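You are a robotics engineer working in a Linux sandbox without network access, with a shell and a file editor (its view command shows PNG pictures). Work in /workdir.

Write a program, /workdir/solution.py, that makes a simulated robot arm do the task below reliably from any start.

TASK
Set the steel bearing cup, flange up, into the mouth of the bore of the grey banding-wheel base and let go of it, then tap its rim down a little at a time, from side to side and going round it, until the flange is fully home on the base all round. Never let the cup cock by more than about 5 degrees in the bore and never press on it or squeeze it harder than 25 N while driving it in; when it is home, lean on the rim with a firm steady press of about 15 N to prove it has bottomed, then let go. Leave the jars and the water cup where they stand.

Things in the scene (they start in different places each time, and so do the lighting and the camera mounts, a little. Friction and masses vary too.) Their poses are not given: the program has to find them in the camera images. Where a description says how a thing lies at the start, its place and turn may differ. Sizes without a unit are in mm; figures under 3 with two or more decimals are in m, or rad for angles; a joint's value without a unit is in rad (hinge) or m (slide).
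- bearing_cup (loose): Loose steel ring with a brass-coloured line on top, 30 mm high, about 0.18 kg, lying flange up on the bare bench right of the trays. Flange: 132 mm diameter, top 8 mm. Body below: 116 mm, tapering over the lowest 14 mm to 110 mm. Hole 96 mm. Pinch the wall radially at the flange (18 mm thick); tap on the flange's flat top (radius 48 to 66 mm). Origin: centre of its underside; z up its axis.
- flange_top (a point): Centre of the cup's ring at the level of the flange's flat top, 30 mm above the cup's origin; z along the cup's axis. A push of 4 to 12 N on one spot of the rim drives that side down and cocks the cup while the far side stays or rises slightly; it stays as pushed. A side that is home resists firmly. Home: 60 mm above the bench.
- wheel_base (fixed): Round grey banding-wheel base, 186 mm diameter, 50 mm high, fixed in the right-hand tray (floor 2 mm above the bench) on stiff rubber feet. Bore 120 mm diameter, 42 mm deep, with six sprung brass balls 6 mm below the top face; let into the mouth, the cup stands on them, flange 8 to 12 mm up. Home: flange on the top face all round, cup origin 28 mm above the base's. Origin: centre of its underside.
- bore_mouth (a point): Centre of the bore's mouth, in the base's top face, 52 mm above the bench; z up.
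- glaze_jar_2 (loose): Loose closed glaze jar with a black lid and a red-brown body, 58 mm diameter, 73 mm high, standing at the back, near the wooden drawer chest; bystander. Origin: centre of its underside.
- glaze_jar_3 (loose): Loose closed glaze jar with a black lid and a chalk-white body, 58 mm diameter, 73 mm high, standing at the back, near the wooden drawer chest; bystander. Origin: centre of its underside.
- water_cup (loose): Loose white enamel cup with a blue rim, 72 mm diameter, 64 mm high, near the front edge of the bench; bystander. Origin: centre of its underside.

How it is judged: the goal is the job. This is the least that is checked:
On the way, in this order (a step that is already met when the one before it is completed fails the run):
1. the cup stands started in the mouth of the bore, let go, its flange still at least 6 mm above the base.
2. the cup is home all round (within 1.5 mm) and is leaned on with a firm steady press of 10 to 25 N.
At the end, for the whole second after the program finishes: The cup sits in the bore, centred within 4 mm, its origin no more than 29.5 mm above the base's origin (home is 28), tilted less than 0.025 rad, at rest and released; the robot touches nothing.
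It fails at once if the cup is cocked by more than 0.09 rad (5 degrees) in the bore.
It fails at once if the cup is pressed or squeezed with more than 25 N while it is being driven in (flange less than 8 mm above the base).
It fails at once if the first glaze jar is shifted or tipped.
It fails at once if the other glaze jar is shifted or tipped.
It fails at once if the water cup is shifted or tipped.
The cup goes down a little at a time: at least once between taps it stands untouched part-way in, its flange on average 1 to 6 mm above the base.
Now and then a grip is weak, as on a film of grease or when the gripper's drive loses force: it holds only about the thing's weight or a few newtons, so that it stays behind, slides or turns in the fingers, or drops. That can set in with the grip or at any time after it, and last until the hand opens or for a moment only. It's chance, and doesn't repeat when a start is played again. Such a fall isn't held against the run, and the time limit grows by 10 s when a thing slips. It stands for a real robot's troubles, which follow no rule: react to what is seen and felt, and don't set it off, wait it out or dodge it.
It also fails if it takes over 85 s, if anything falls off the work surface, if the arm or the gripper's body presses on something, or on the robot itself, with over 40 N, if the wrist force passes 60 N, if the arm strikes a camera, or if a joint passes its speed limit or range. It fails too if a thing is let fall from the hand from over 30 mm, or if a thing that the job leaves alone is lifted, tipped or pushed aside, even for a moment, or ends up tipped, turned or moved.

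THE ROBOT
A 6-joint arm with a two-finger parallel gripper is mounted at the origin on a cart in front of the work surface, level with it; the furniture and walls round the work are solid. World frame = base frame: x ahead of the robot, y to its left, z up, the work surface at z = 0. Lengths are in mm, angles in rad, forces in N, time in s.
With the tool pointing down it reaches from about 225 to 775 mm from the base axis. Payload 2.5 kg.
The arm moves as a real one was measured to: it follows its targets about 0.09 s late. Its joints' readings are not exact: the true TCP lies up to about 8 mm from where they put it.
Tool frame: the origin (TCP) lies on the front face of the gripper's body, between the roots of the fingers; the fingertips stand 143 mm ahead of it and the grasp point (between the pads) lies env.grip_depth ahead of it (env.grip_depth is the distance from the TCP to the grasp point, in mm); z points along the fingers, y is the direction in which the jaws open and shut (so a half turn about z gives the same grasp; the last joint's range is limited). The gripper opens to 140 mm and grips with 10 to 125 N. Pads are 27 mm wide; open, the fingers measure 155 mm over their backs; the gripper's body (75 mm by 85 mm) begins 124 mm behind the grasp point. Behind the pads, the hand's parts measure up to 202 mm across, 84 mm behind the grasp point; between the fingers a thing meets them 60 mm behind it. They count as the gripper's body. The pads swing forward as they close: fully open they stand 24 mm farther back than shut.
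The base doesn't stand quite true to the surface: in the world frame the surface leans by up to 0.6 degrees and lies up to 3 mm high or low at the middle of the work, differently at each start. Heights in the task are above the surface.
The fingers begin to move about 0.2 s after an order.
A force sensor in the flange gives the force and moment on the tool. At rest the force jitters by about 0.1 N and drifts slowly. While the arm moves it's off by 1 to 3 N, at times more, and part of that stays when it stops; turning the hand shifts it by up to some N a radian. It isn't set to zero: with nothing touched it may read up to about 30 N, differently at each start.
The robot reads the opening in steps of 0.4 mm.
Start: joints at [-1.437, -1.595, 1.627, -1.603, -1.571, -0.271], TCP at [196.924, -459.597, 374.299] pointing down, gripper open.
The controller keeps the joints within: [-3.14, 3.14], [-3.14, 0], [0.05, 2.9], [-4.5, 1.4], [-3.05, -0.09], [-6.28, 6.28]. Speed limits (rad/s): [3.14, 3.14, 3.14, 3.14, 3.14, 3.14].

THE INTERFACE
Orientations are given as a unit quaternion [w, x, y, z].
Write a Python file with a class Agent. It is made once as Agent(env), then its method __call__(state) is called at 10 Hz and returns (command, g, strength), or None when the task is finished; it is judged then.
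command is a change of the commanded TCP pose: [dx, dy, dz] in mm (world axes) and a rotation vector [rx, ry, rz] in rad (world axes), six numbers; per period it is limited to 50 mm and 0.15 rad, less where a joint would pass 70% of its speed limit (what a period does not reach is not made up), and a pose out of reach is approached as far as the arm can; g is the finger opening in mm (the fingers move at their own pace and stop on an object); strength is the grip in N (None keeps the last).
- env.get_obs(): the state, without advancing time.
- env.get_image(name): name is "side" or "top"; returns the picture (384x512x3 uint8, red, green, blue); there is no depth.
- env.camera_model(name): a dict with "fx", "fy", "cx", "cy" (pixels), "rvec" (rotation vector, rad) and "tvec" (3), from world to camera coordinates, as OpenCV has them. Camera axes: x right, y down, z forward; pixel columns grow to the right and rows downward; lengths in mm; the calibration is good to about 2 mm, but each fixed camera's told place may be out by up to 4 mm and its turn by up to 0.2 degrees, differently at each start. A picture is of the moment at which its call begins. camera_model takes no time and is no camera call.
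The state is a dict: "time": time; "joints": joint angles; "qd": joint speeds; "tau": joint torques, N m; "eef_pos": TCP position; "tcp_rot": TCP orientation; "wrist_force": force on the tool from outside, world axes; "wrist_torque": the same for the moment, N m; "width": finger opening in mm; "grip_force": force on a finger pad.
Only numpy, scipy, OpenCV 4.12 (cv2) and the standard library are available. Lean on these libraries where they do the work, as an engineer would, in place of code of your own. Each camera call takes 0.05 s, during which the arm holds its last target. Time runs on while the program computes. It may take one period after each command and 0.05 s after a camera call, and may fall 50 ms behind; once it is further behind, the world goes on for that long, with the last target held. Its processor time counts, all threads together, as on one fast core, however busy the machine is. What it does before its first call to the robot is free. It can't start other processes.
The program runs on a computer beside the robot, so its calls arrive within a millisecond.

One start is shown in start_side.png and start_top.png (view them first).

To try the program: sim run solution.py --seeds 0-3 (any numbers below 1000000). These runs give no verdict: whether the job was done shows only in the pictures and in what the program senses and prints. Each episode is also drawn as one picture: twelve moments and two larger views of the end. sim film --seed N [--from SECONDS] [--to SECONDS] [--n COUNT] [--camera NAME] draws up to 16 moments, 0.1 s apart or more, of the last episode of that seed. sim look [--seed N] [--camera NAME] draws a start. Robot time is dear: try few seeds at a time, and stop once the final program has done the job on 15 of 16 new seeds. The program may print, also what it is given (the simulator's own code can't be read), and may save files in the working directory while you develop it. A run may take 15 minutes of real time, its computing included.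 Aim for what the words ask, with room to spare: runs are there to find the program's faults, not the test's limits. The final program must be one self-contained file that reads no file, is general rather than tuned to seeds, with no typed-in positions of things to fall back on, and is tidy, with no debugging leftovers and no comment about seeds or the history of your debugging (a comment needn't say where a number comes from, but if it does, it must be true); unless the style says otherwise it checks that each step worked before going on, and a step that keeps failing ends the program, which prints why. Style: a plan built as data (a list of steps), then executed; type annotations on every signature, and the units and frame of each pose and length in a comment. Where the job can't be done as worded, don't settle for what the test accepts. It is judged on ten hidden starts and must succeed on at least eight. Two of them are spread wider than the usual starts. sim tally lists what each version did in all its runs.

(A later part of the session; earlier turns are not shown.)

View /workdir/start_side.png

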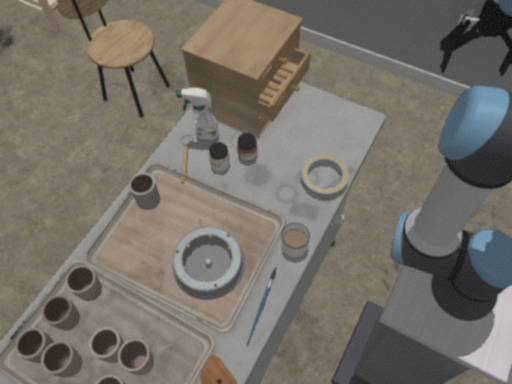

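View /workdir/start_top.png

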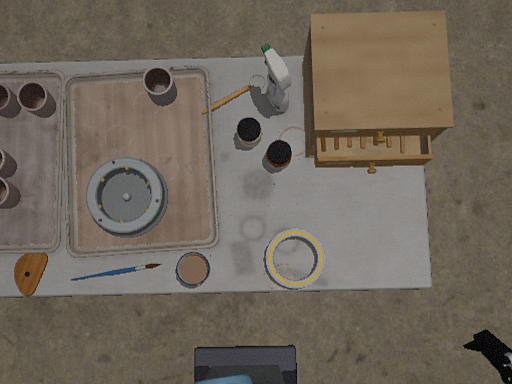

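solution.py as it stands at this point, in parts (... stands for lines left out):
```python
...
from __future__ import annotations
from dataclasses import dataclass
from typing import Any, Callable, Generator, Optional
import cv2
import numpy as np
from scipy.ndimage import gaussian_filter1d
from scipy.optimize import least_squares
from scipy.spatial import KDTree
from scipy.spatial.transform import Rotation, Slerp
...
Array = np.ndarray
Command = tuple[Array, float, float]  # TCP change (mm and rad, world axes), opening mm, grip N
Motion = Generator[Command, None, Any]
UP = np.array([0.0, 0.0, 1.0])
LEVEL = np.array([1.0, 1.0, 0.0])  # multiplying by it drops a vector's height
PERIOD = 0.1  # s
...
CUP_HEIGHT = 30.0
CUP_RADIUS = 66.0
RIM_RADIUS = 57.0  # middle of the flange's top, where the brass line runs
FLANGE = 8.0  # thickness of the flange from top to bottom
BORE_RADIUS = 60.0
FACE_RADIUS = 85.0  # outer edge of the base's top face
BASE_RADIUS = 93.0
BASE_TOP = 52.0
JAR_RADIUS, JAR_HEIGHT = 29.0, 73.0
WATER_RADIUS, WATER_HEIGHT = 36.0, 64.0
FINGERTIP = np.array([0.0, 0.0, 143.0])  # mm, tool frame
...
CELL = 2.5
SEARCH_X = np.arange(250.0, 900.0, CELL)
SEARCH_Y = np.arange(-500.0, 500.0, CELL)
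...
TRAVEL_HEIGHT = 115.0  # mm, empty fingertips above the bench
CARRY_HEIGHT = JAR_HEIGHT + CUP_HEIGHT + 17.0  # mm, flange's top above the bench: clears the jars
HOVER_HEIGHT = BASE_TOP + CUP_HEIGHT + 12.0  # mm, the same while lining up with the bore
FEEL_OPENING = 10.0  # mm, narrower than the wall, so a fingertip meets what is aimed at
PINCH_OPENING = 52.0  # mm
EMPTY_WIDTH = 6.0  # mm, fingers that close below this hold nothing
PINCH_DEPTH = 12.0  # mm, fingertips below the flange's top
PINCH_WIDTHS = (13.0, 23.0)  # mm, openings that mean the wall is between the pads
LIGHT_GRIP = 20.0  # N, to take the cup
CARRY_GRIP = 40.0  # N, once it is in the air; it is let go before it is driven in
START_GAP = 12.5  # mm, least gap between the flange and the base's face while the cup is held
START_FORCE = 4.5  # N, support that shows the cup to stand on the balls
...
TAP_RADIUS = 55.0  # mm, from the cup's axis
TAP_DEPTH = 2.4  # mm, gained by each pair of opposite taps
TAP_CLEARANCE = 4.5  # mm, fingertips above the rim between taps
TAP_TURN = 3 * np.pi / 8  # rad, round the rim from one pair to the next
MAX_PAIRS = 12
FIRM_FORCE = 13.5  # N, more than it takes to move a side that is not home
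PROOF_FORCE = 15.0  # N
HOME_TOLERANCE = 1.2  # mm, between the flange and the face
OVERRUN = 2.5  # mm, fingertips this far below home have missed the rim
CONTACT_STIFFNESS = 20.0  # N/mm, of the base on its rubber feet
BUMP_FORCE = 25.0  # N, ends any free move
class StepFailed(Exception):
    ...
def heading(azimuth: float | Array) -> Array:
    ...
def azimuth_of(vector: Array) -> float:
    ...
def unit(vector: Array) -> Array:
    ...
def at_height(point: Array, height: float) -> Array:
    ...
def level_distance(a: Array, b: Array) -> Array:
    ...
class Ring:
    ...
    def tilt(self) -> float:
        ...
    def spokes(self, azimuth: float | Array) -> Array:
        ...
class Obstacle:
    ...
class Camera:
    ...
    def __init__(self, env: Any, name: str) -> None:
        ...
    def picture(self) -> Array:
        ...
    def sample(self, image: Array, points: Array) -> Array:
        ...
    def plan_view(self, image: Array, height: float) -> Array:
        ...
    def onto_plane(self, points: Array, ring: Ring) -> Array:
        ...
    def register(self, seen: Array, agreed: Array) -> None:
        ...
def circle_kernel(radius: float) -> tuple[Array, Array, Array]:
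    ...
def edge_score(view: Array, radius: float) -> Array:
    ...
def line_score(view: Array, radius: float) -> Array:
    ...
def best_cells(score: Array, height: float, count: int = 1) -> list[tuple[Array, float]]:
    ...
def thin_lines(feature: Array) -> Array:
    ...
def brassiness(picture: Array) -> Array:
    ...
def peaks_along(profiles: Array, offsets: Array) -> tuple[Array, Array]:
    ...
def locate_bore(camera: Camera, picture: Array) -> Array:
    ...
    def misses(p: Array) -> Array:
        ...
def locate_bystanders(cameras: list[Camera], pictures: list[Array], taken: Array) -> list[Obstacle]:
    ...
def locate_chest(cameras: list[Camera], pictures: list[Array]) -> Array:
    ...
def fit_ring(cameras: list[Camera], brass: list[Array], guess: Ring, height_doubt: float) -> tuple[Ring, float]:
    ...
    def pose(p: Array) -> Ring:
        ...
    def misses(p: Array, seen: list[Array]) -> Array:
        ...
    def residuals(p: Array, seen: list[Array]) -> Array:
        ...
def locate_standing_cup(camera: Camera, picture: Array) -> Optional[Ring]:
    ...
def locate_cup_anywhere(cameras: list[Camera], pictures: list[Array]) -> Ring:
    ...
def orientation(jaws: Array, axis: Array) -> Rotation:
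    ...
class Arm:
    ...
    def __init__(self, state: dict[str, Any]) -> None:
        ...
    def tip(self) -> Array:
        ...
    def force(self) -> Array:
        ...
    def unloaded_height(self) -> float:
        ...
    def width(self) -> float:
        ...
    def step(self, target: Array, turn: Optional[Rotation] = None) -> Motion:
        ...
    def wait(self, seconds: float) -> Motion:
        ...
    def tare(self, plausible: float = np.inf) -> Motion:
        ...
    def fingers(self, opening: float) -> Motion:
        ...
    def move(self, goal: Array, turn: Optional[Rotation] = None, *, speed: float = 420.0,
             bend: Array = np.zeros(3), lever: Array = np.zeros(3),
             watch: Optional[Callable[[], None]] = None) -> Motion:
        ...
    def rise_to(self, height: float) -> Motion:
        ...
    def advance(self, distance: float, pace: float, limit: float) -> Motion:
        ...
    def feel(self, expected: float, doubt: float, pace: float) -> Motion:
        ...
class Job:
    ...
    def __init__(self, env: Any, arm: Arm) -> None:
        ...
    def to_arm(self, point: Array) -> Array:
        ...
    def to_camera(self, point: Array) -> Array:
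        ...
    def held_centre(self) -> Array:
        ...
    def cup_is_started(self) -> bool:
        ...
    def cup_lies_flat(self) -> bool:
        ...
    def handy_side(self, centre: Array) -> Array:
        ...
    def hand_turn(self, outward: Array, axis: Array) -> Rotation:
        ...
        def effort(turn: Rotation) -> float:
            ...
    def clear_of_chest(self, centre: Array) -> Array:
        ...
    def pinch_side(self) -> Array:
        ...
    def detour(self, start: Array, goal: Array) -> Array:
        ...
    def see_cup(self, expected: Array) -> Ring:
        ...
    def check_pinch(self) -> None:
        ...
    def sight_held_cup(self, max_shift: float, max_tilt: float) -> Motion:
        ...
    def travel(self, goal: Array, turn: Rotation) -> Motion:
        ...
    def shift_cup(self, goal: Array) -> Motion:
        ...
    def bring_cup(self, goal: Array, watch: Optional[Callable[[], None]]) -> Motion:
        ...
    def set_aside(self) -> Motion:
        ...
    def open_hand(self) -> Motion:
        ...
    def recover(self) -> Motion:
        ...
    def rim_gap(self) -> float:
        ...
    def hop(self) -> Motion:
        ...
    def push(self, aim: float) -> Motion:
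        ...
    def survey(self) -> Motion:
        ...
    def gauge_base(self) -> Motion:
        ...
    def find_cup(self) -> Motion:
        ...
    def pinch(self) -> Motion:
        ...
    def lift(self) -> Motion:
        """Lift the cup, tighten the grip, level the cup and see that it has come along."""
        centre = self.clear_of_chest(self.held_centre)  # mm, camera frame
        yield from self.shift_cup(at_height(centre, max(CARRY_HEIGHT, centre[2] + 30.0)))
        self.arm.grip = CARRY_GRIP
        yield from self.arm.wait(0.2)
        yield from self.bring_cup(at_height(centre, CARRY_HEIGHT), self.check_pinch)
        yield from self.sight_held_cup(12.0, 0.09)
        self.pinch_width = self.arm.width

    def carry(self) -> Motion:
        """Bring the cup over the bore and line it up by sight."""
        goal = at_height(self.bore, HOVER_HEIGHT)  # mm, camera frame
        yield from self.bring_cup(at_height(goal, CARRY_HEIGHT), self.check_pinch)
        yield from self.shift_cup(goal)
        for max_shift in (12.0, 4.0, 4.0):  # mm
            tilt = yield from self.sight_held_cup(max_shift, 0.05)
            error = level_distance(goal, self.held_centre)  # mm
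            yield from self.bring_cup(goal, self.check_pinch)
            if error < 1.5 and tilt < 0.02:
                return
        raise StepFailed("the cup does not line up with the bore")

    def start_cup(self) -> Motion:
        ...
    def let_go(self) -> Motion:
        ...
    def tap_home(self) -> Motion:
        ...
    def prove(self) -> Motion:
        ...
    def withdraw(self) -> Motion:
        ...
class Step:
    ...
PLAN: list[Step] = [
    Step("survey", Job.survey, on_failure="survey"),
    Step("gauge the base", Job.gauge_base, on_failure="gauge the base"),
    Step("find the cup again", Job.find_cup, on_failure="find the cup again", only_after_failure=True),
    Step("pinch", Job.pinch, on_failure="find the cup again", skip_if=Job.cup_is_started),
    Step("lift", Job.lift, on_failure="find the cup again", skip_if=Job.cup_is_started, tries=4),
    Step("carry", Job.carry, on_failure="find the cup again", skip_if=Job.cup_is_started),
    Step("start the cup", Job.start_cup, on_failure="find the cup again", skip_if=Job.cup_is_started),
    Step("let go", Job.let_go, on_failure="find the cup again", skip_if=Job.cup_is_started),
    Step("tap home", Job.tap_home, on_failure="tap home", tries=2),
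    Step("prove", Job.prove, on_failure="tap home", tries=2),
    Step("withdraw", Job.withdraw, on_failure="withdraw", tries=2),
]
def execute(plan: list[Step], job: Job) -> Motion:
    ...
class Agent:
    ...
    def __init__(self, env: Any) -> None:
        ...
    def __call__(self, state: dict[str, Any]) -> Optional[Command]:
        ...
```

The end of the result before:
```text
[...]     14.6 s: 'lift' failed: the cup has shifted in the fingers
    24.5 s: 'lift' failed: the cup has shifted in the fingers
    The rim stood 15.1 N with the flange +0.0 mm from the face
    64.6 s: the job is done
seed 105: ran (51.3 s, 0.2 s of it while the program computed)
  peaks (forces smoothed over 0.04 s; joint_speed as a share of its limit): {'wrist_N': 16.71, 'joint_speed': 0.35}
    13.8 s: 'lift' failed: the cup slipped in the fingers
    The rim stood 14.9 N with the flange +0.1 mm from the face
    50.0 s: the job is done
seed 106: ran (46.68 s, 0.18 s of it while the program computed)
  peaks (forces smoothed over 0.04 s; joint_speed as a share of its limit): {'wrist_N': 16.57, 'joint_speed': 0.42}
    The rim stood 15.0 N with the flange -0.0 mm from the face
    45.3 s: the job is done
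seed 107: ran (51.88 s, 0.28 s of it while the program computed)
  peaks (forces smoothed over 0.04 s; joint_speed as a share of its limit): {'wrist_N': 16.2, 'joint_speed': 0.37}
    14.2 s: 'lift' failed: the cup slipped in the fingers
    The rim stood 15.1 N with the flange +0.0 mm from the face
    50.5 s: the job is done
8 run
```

```bash
cd /workdir; grep -v '#D2' dev.py | grep -v "print('   tap" > run.py; sim run run.py --seeds 104 | grep -v drawn; sim tally | tail -3
```

```text
seed 104: ran (66.13 s, 0.23 s of it while the program computed)
  peaks (forces smoothed over 0.04 s; joint_speed as a share of its limit): {'wrist_N': 16.38, 'joint_speed': 0.4}
  printed:
    0.0 survey
       [[661.0, 204.0, 52.0], [508.0, -149.0, 30.0]] [[407.5, 102.5], [695.0, -120.0], [712.5, -27.5], [805.0, 445.0], [832.5, 162.5]]
    0.1 gauge the base
       face [1.10000e-03 6.30000e-03 5.74777e+01]
    8.3 pinch
       rim err 0.8
       see 13.5 [-7.3 -0.1] [ 0.011 -0.001] 0.9 18.9 17.6 [-0.65  0.04]
    13.5 lift
       see 14.7 [-2.9  6.7] [ 0.138 -0.03 ] 0.93 16.2 41.3 [-0.65  0.11]
    14.7 s: 'lift' failed: the cup has shifted in the fingers
    19.4 find the cup again
       quick Ring(centre=array([ 498.51455114, -146.67461192,   29.99917935]), axis=array([ 0.00734024, -0.00822815,  0.99993921]))
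    19.5 pinch
       rim err 0.7
       see 23.4 [-1.3  1.3] [ 0.014 -0.002] 0.89 18.5 17.7 [-0.65  0.04]
    23.4 lift
       see 24.5 [-1.1  4. ] [ 0.098 -0.019] 0.93 16.2 41.3 [-0.65  0.11]
    24.5 s: 'lift' failed: the cup has shifted in the fingers
    29.3 find the cup again
       quick Ring(centre=array([ 496.39465947, -144.47910076,   29.99909176]), axis=array([ 0.00902248, -0.00622415,  0.99993993]))
    29.4 pinch
       rim err 0.7
       see 33.2 [-0.7  0.8] [ 0.011 -0.001] 0.9 18.1 18.3 [-0.65  0.05]
    33.2 lift
       see 34.4 [0.  1.7] [ 0.048 -0.002] 0.92 16.2 42.0 [-0.65  0.11]
    34.4 carry
       see 36.5 [-0.1 -5.5] [-0.    -0.003] 0.89 16.2 42.0 [0.   0.24]
       see 36.9 [-0.1  0.1] [0.001 0.   ] 0.88 16.2 42.0 [0.01 0.25]
    37.0 start the cup
       ins 12.5 [ 0.6 -1.   1.9]
    38.6 let go
       see 39.4 [ 0.9 -0.8] [-0.001 -0.002] 0.9 44.1 0.0 [0.01 0.25]
    39.4 tap home
    59.8 prove
       lean [14.7 15.2] [0.03 0.06]
    The rim stood 14.9 N with the flange +0.0 mm from the face
    63.7 withdraw
       see 64.8 [ 2.  -0.8] [ 0.01  -0.004] 1.0 0.0 0.0 [-0.03  0.2 ]
    64.8 s: the job is done
1 run
version 15, run.py: 2 runs, on seeds 22,29; peak wrist force 21 N, highest fall 0 mm, largest shift of a thing to be left alone 0 mm
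version 16, solution.py as it stands: 8 runs, on seeds 100-107; peak wrist force 17 N, highest fall 0 mm, largest shift of a thing to be left alone 0 mm
version 17, run.py: 1 runs, on seeds 104; peak wrist force 16 N, highest fall 0 mm, largest shift of a thing to be left alone 0 mm
```

```bash
cd /workdir; python3 - <<'E'
s=open('dev.py').read()
a='''        yield from self.sight_held_cup(12.0, 0.09)
'''
assert a in s
s=s.replace(a,'''        if (yield from self.sight_held_cup(12.0, 0.18)) > 0.04:
            # A skewed pinch lets the cup settle at a tilt; levelled, it must then stay so.
            yield from self.bring_cup(at_height(self.held_centre, CARRY_HEIGHT), self.check_pinch)
            yield from self.sight_held_cup(6.0, 0.035)
''')
open('dev.py','w').write(s)
E
grep -v '#D2' dev.py  > run.py; (sim run run.py --seeds 104 >o1 & sim run run.py --seeds 29 >o2; wait; cat o1 o2) | grep -v drawn
```

```text
seed 104: ran (47.08 s, 0.23 s of it while the program computed)
  peaks (forces smoothed over 0.04 s; joint_speed as a share of its limit): {'wrist_N': 16.32, 'joint_speed': 0.4}
  printed:
    0.0 survey
       [[661.0, 204.0, 52.0], [508.0, -149.0, 30.0]] [[407.5, 102.5], [695.0, -120.0], [712.5, -27.5], [805.0, 445.0], [832.5, 162.5]]
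    0.1 gauge the base
       face [9.00000e-04 6.70000e-03 5.74711e+01]
    8.2 pinch
       rim err 0.9
       see 13.4 [-7.2 -0.1] [ 0.012 -0.004] 0.9 18.9 17.3 [-0.65  0.04]
    13.4 lift
       see 14.6 [-3.1  7.1] [ 0.138 -0.027] 0.93 16.2 42.1 [-0.65  0.11]
       see 15.1 [ 1.2 -2.6] [0.012 0.002] 0.93 16.2 42.0 [-0.7   0.06]
    15.1 carry
       see 17.4 [-0.8 -5.8] [-0.002 -0.007] 0.89 16.2 42.0 [-0.01  0.22]
       see 17.7 [-0.1  0.1] [-0.002  0.002] 0.89 16.2 42.0 [-0.    0.23]
    17.9 start the cup
       ins 12.5 [0.7 0.2 2.1]
    19.5 let go
       see 20.3 [ 0.7 -0.6] [-0.003 -0.006] 0.92 44.1 0.0 [-0.    0.23]
    20.3 tap home
       tap 22.3 az 1.1 want 10.1 got 10.17 F 1.3
       tap 23.8 az 4.3 want 10.1 got 10.08 F 2.3
       tap 25.4 az 5.4 want 7.7 got 7.09 F 2.7
       tap 27.0 az 2.3 want 7.7 got 7.08 F 2.6
       tap 28.6 az 3.5 want 4.7 got 4.03 F 3.2
       tap 30.2 az 0.3 want 4.7 got 4.20 F 2.2
       tap 31.8 az 1.5 want 1.7 got 1.27 F 1.8
       tap 33.4 az 4.7 want 1.7 got 1.51 F 2.0
       tap 35.4 az 5.8 want -3.5 got -0.08 F 14.7
       tap 37.2 az 2.7 want -3.5 got -0.01 F 14.4
       tap 38.9 az 3.9 want -3.5 got 0.01 F 15.3
       tap 40.7 az 0.7 want -3.5 got -0.05 F 14.9
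    40.7 prove
       tap 42.4 az 1.9 want -3.5 got -0.01 F 14.5
       lean [14.5 15.3] [-0.02  0.02]
    The rim stood 14.9 N with the flange +0.0 mm from the face
    44.6 withdraw
       see 45.7 [ 2. -1.] [ 0.01  -0.006] 1.0 0.0 0.0 [-0.03  0.2 ]
    45.7 s: the job is done
1 run
seed 29: ran (47.44 s, 0.19 s of it while the program computed)
  peaks (forces smoothed over 0.04 s; joint_speed as a share of its limit): {'wrist_N': 16.3, 'joint_speed': 0.34}
  printed:
    0.0 survey
       [[574.0, 248.0, 52.0], [517.0, -209.0, 30.0]] [[415.0, 110.0], [735.0, -25.0], [687.5, -130.0], [805.0, 450.0], [835.0, 167.5]]
    0.1 gauge the base
       face [ 6.30000e-03 -7.90000e-03  5.48851e+01]
    8.5 pinch
       rim err 1.2
       see 13.8 [-3.9  3.2] [0.001 0.002] 0.88 18.9 17.7 [-0.73  0.14]
    13.8 lift
       see 14.9 [-3.2  8.1] [ 0.126 -0.019] 0.92 16.2 43.4 [-0.73  0.08]
       see 15.5 [ 1.3 -3.1] [0.001 0.   ] 0.93 16.2 43.4 [-0.78  0.03]
    15.5 carry
       see 17.9 [-2.5 -7.6] [0.004 0.002] 0.89 16.2 43.4 [0.06 0.27]
       see 18.3 [ 0.1 -0.2] [-0.002 -0.001] 0.89 16.2 43.4 [0.07 0.28]
    18.4 start the cup
       ins 12.5 [-0.8 -0.6  2.9]
    20.0 let go
       see 20.8 [ 0.3 -0.4] [-0.008 -0.006] 0.89 44.1 0.0 [0.07 0.28]
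    20.8 tap home
       tap 22.9 az 0.6 want 10.1 got 10.15 F 1.4
       tap 24.4 az 3.8 want 10.1 got 10.17 F 2.2
       tap 25.9 az 4.9 want 7.8 got 7.92 F 3.0
       tap 27.5 az 1.8 want 7.8 got 6.98 F 2.0
       tap 29.0 az 3.0 want 5.1 got 5.25 F 2.5
       tap 30.6 az 6.1 want 5.1 got 4.90 F 3.0
       tap 32.2 az 1.0 want 2.7 got 2.06 F 2.5
       tap 33.8 az 4.1 want 2.7 got 2.31 F 2.1
       tap 35.7 az 5.3 want -3.5 got 0.01 F 14.4
       tap 37.6 az 2.2 want -3.5 got 0.12 F 15.7
       tap 39.2 az 3.4 want -3.5 got 0.14 F 15.5
       tap 41.0 az 0.2 want -3.5 got -0.10 F 15.2
    41.0 prove
       tap 42.7 az 1.4 want -3.5 got 0.00 F 14.5
       lean [14.6 15.2] [-0.    0.02]
    The rim stood 15.0 N with the flange +0.0 mm from the face
    44.9 withdraw
       see 46.1 [ 1.4 -0.4] [0.011 0.008] 1.0 0.0 0.0 [0.04 0.25]
    46.1 s: the job is done
1 run
```

```bash
cd /workdir; sed -i 's/for max_shift in (12.0, 4.0, 4.0)/for max_shift in (15.0, 4.0, 4.0)/' dev.py; grep -v '#D' dev.py > solution.py; sim run solution.py --seeds 200-207 | grep -v "printed"; sim tally | tail -1
```

```text
seed 200: ran (46.4 s, 0.5 s of it while the program computed)
  peaks (forces smoothed over 0.04 s; joint_speed as a share of its limit): {'wrist_N': 17.47, 'joint_speed': 0.36}
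    The rim stood 15.2 N with the flange +0.1 mm from the face
    45.0 s: the job is done
seed 201: ran (48.04 s, 0.39 s of it while the program computed)
  peaks (forces smoothed over 0.04 s; joint_speed as a share of its limit): {'wrist_N': 16.39, 'joint_speed': 0.43}
    The rim stood 14.9 N with the flange -0.1 mm from the face
    46.7 s: the job is done
seed 202: ran (47.5 s, 0.45 s of it while the program computed)
  peaks (forces smoothed over 0.04 s; joint_speed as a share of its limit): {'wrist_N': 17.2, 'joint_speed': 0.35}
    The rim stood 14.9 N with the flange -0.0 mm from the face
    46.1 s: the job is done
seed 203: ran (46.64 s, 0.44 s of it while the program computed)
  peaks (forces smoothed over 0.04 s; joint_speed as a share of its limit): {'wrist_N': 16.89, 'joint_speed': 0.34}
    The rim stood 15.1 N with the flange +0.1 mm from the face
    45.3 s: the job is done
seed 204: ran (46.65 s, 0.2 s of it while the program computed)
  peaks (forces smoothed over 0.04 s; joint_speed as a share of its limit): {'wrist_N': 16.36, 'joint_speed': 0.39}
    The rim stood 15.0 N with the flange -0.0 mm from the face
    45.3 s: the job is done
seed 205: ran (46.67 s, 0.27 s of it while the program computed)
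  peaks (forces smoothed over 0.04 s; joint_speed as a share of its limit): {'wrist_N': 17.53, 'joint_speed': 0.33}
    The rim stood 15.1 N with the flange +0.0 mm from the face
    45.3 s: the job is done
seed 206: ran (45.85 s, 0.15 s of it while the program computed)
  peaks (forces smoothed over 0.04 s; joint_speed as a share of its limit): {'wrist_N': 17.05, 'joint_speed': 0.39}
    The rim stood 15.0 N with the flange +0.1 mm from the face
    44.5 s: the job is done
seed 207: ran (46.42 s, 0.72 s of it while the program computed)
  peaks (forces smoothed over 0.04 s; joint_speed as a share of its limit): {'wrist_N': 16.72, 'joint_speed': 0.33}
    The rim stood 15.0 N with the flange -0.1 mm from the face
    45.1 s: the job is done
seed 200 drawn, picture: /workdir/pics/film_53_200.png
seed 201 drawn, picture: /workdir/pics/film_53_201.png
seed 202 drawn, picture: /workdir/pics/film_53_202.png
seed 203 drawn, picture: /workdir/pics/film_53_203.png
seed 204 drawn, picture: /workdir/pics/film_53_204.png
seed 205 drawn, picture: /workdir/pics/film_53_205.png
seed 206 drawn, picture: /workdir/pics/film_53_206.png
seed 207 drawn, picture: /workdir/pics/film_53_207.png
8 run
version 19, solution.py as it stands: 8 runs, on seeds 200-207; peak wrist force 18 N, highest fall 0 mm, largest shift of a thing to be left alone 0 mm
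```

```bash
cd /workdir; sim run solution.py --seeds 208-215 | grep -v "printed"; sim tally | tail -1
```

View /workdir/pics/film_53_201.png

```text
seed 208: ran (46.88 s, 0.68 s of it while the program computed)
  peaks (forces smoothed over 0.04 s; joint_speed as a share of its limit): {'wrist_N': 15.8, 'joint_speed': 0.41}
    The rim stood 14.8 N with the flange +0.1 mm from the face
    45.5 s: the job is done
seed 209: ran (45.97 s, 0.67 s of it while the program computed)
  peaks (forces smoothed over 0.04 s; joint_speed as a share of its limit): {'wrist_N': 16.16, 'joint_speed': 0.34}
    The rim stood 14.9 N with the flange +0.1 mm from the face
    44.6 s: the job is done
seed 210: ran (47.13 s, 0.62 s of it while the program computed)
  peaks (forces smoothed over 0.04 s; joint_speed as a share of its limit): {'wrist_N': 15.9, 'joint_speed': 0.39}
    The rim stood 14.8 N with the flange +0.1 mm from the face
    45.8 s: the job is done
seed 211: ran (46.42 s, 0.62 s of it while the program computed)
  peaks (forces smoothed over 0.04 s; joint_speed as a share of its limit): {'wrist_N': 17.33, 'joint_speed': 0.34}
    The rim stood 15.0 N with the flange -0.0 mm from the face
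    45.1 s: the job is done
seed 212: ran (46.31 s, 0.21 s of it while the program computed)
  peaks (forces smoothed over 0.04 s; joint_speed as a share of its limit): {'wrist_N': 16.75, 'joint_speed': 0.39}
    The rim stood 15.1 N with the flange +0.0 mm from the face
    45.0 s: the job is done
seed 213: ran (45.38 s, 0.17 s of it while the program computed)
  peaks (forces smoothed over 0.04 s; joint_speed as a share of its limit): {'wrist_N': 16.77, 'joint_speed': 0.34}
    The rim stood 15.1 N with the flange -0.0 mm from the face
    44.0 s: the job is done
seed 214: ran (46.44 s, 0.54 s of it while the program computed)
  peaks (forces smoothed over 0.04 s; joint_speed as a share of its limit): {'wrist_N': 17.67, 'joint_speed': 0.32}
    The rim stood 15.1 N with the flange -0.1 mm from the face
    45.1 s: the job is done
seed 215: ran (45.86 s, 0.16 s of it while the program computed)
  peaks (forces smoothed over 0.04 s; joint_speed as a share of its limit): {'wrist_N': 16.96, 'joint_speed': 0.33}
    The rim stood 15.1 N with the flange +0.1 mm from the face
    44.5 s: the job is done
seed 208 drawn, picture: /workdir/pics/film_61_208.png
seed 209 drawn, picture: /workdir/pics/film_61_209.png
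seed 210 drawn, picture: /workdir/pics/film_61_210.png
seed 211 drawn, picture: /workdir/pics/film_61_211.png
seed 212 drawn, picture: /workdir/pics/film_61_212.png
seed 213 drawn, picture: /workdir/pics/film_61_213.png
seed 214 drawn, picture: /workdir/pics/film_61_214.png
seed 215 drawn, picture: /workdir/pics/film_61_215.png
8 run
version 19, solution.py as it stands: 16 runs, on seeds 200-215; peak wrist force 18 N, highest fall 0 mm, largest shift of a thing to be left alone 0 mm
```

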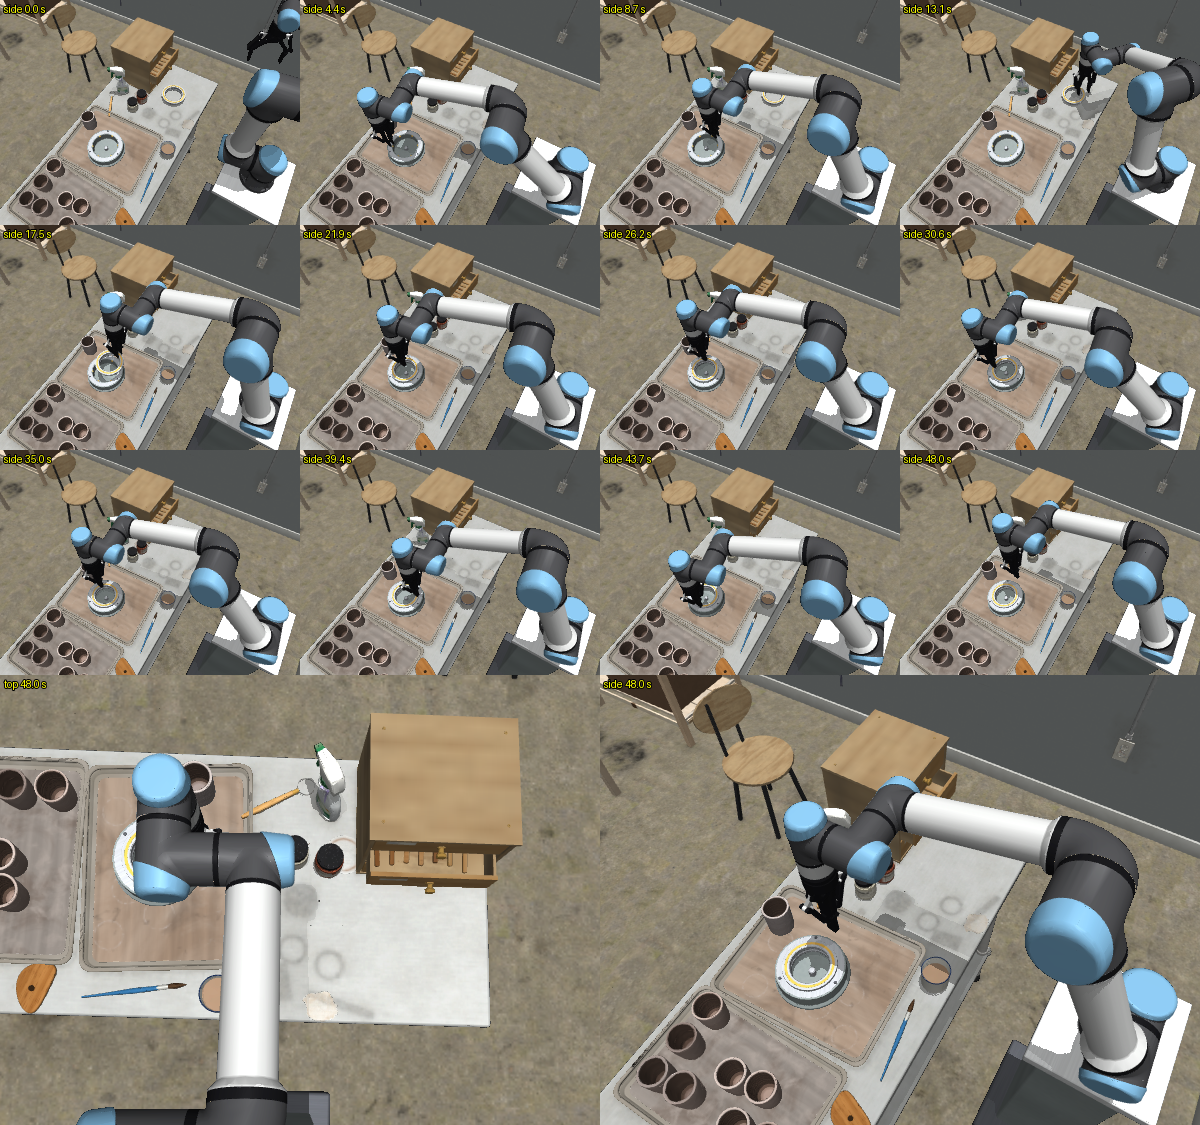

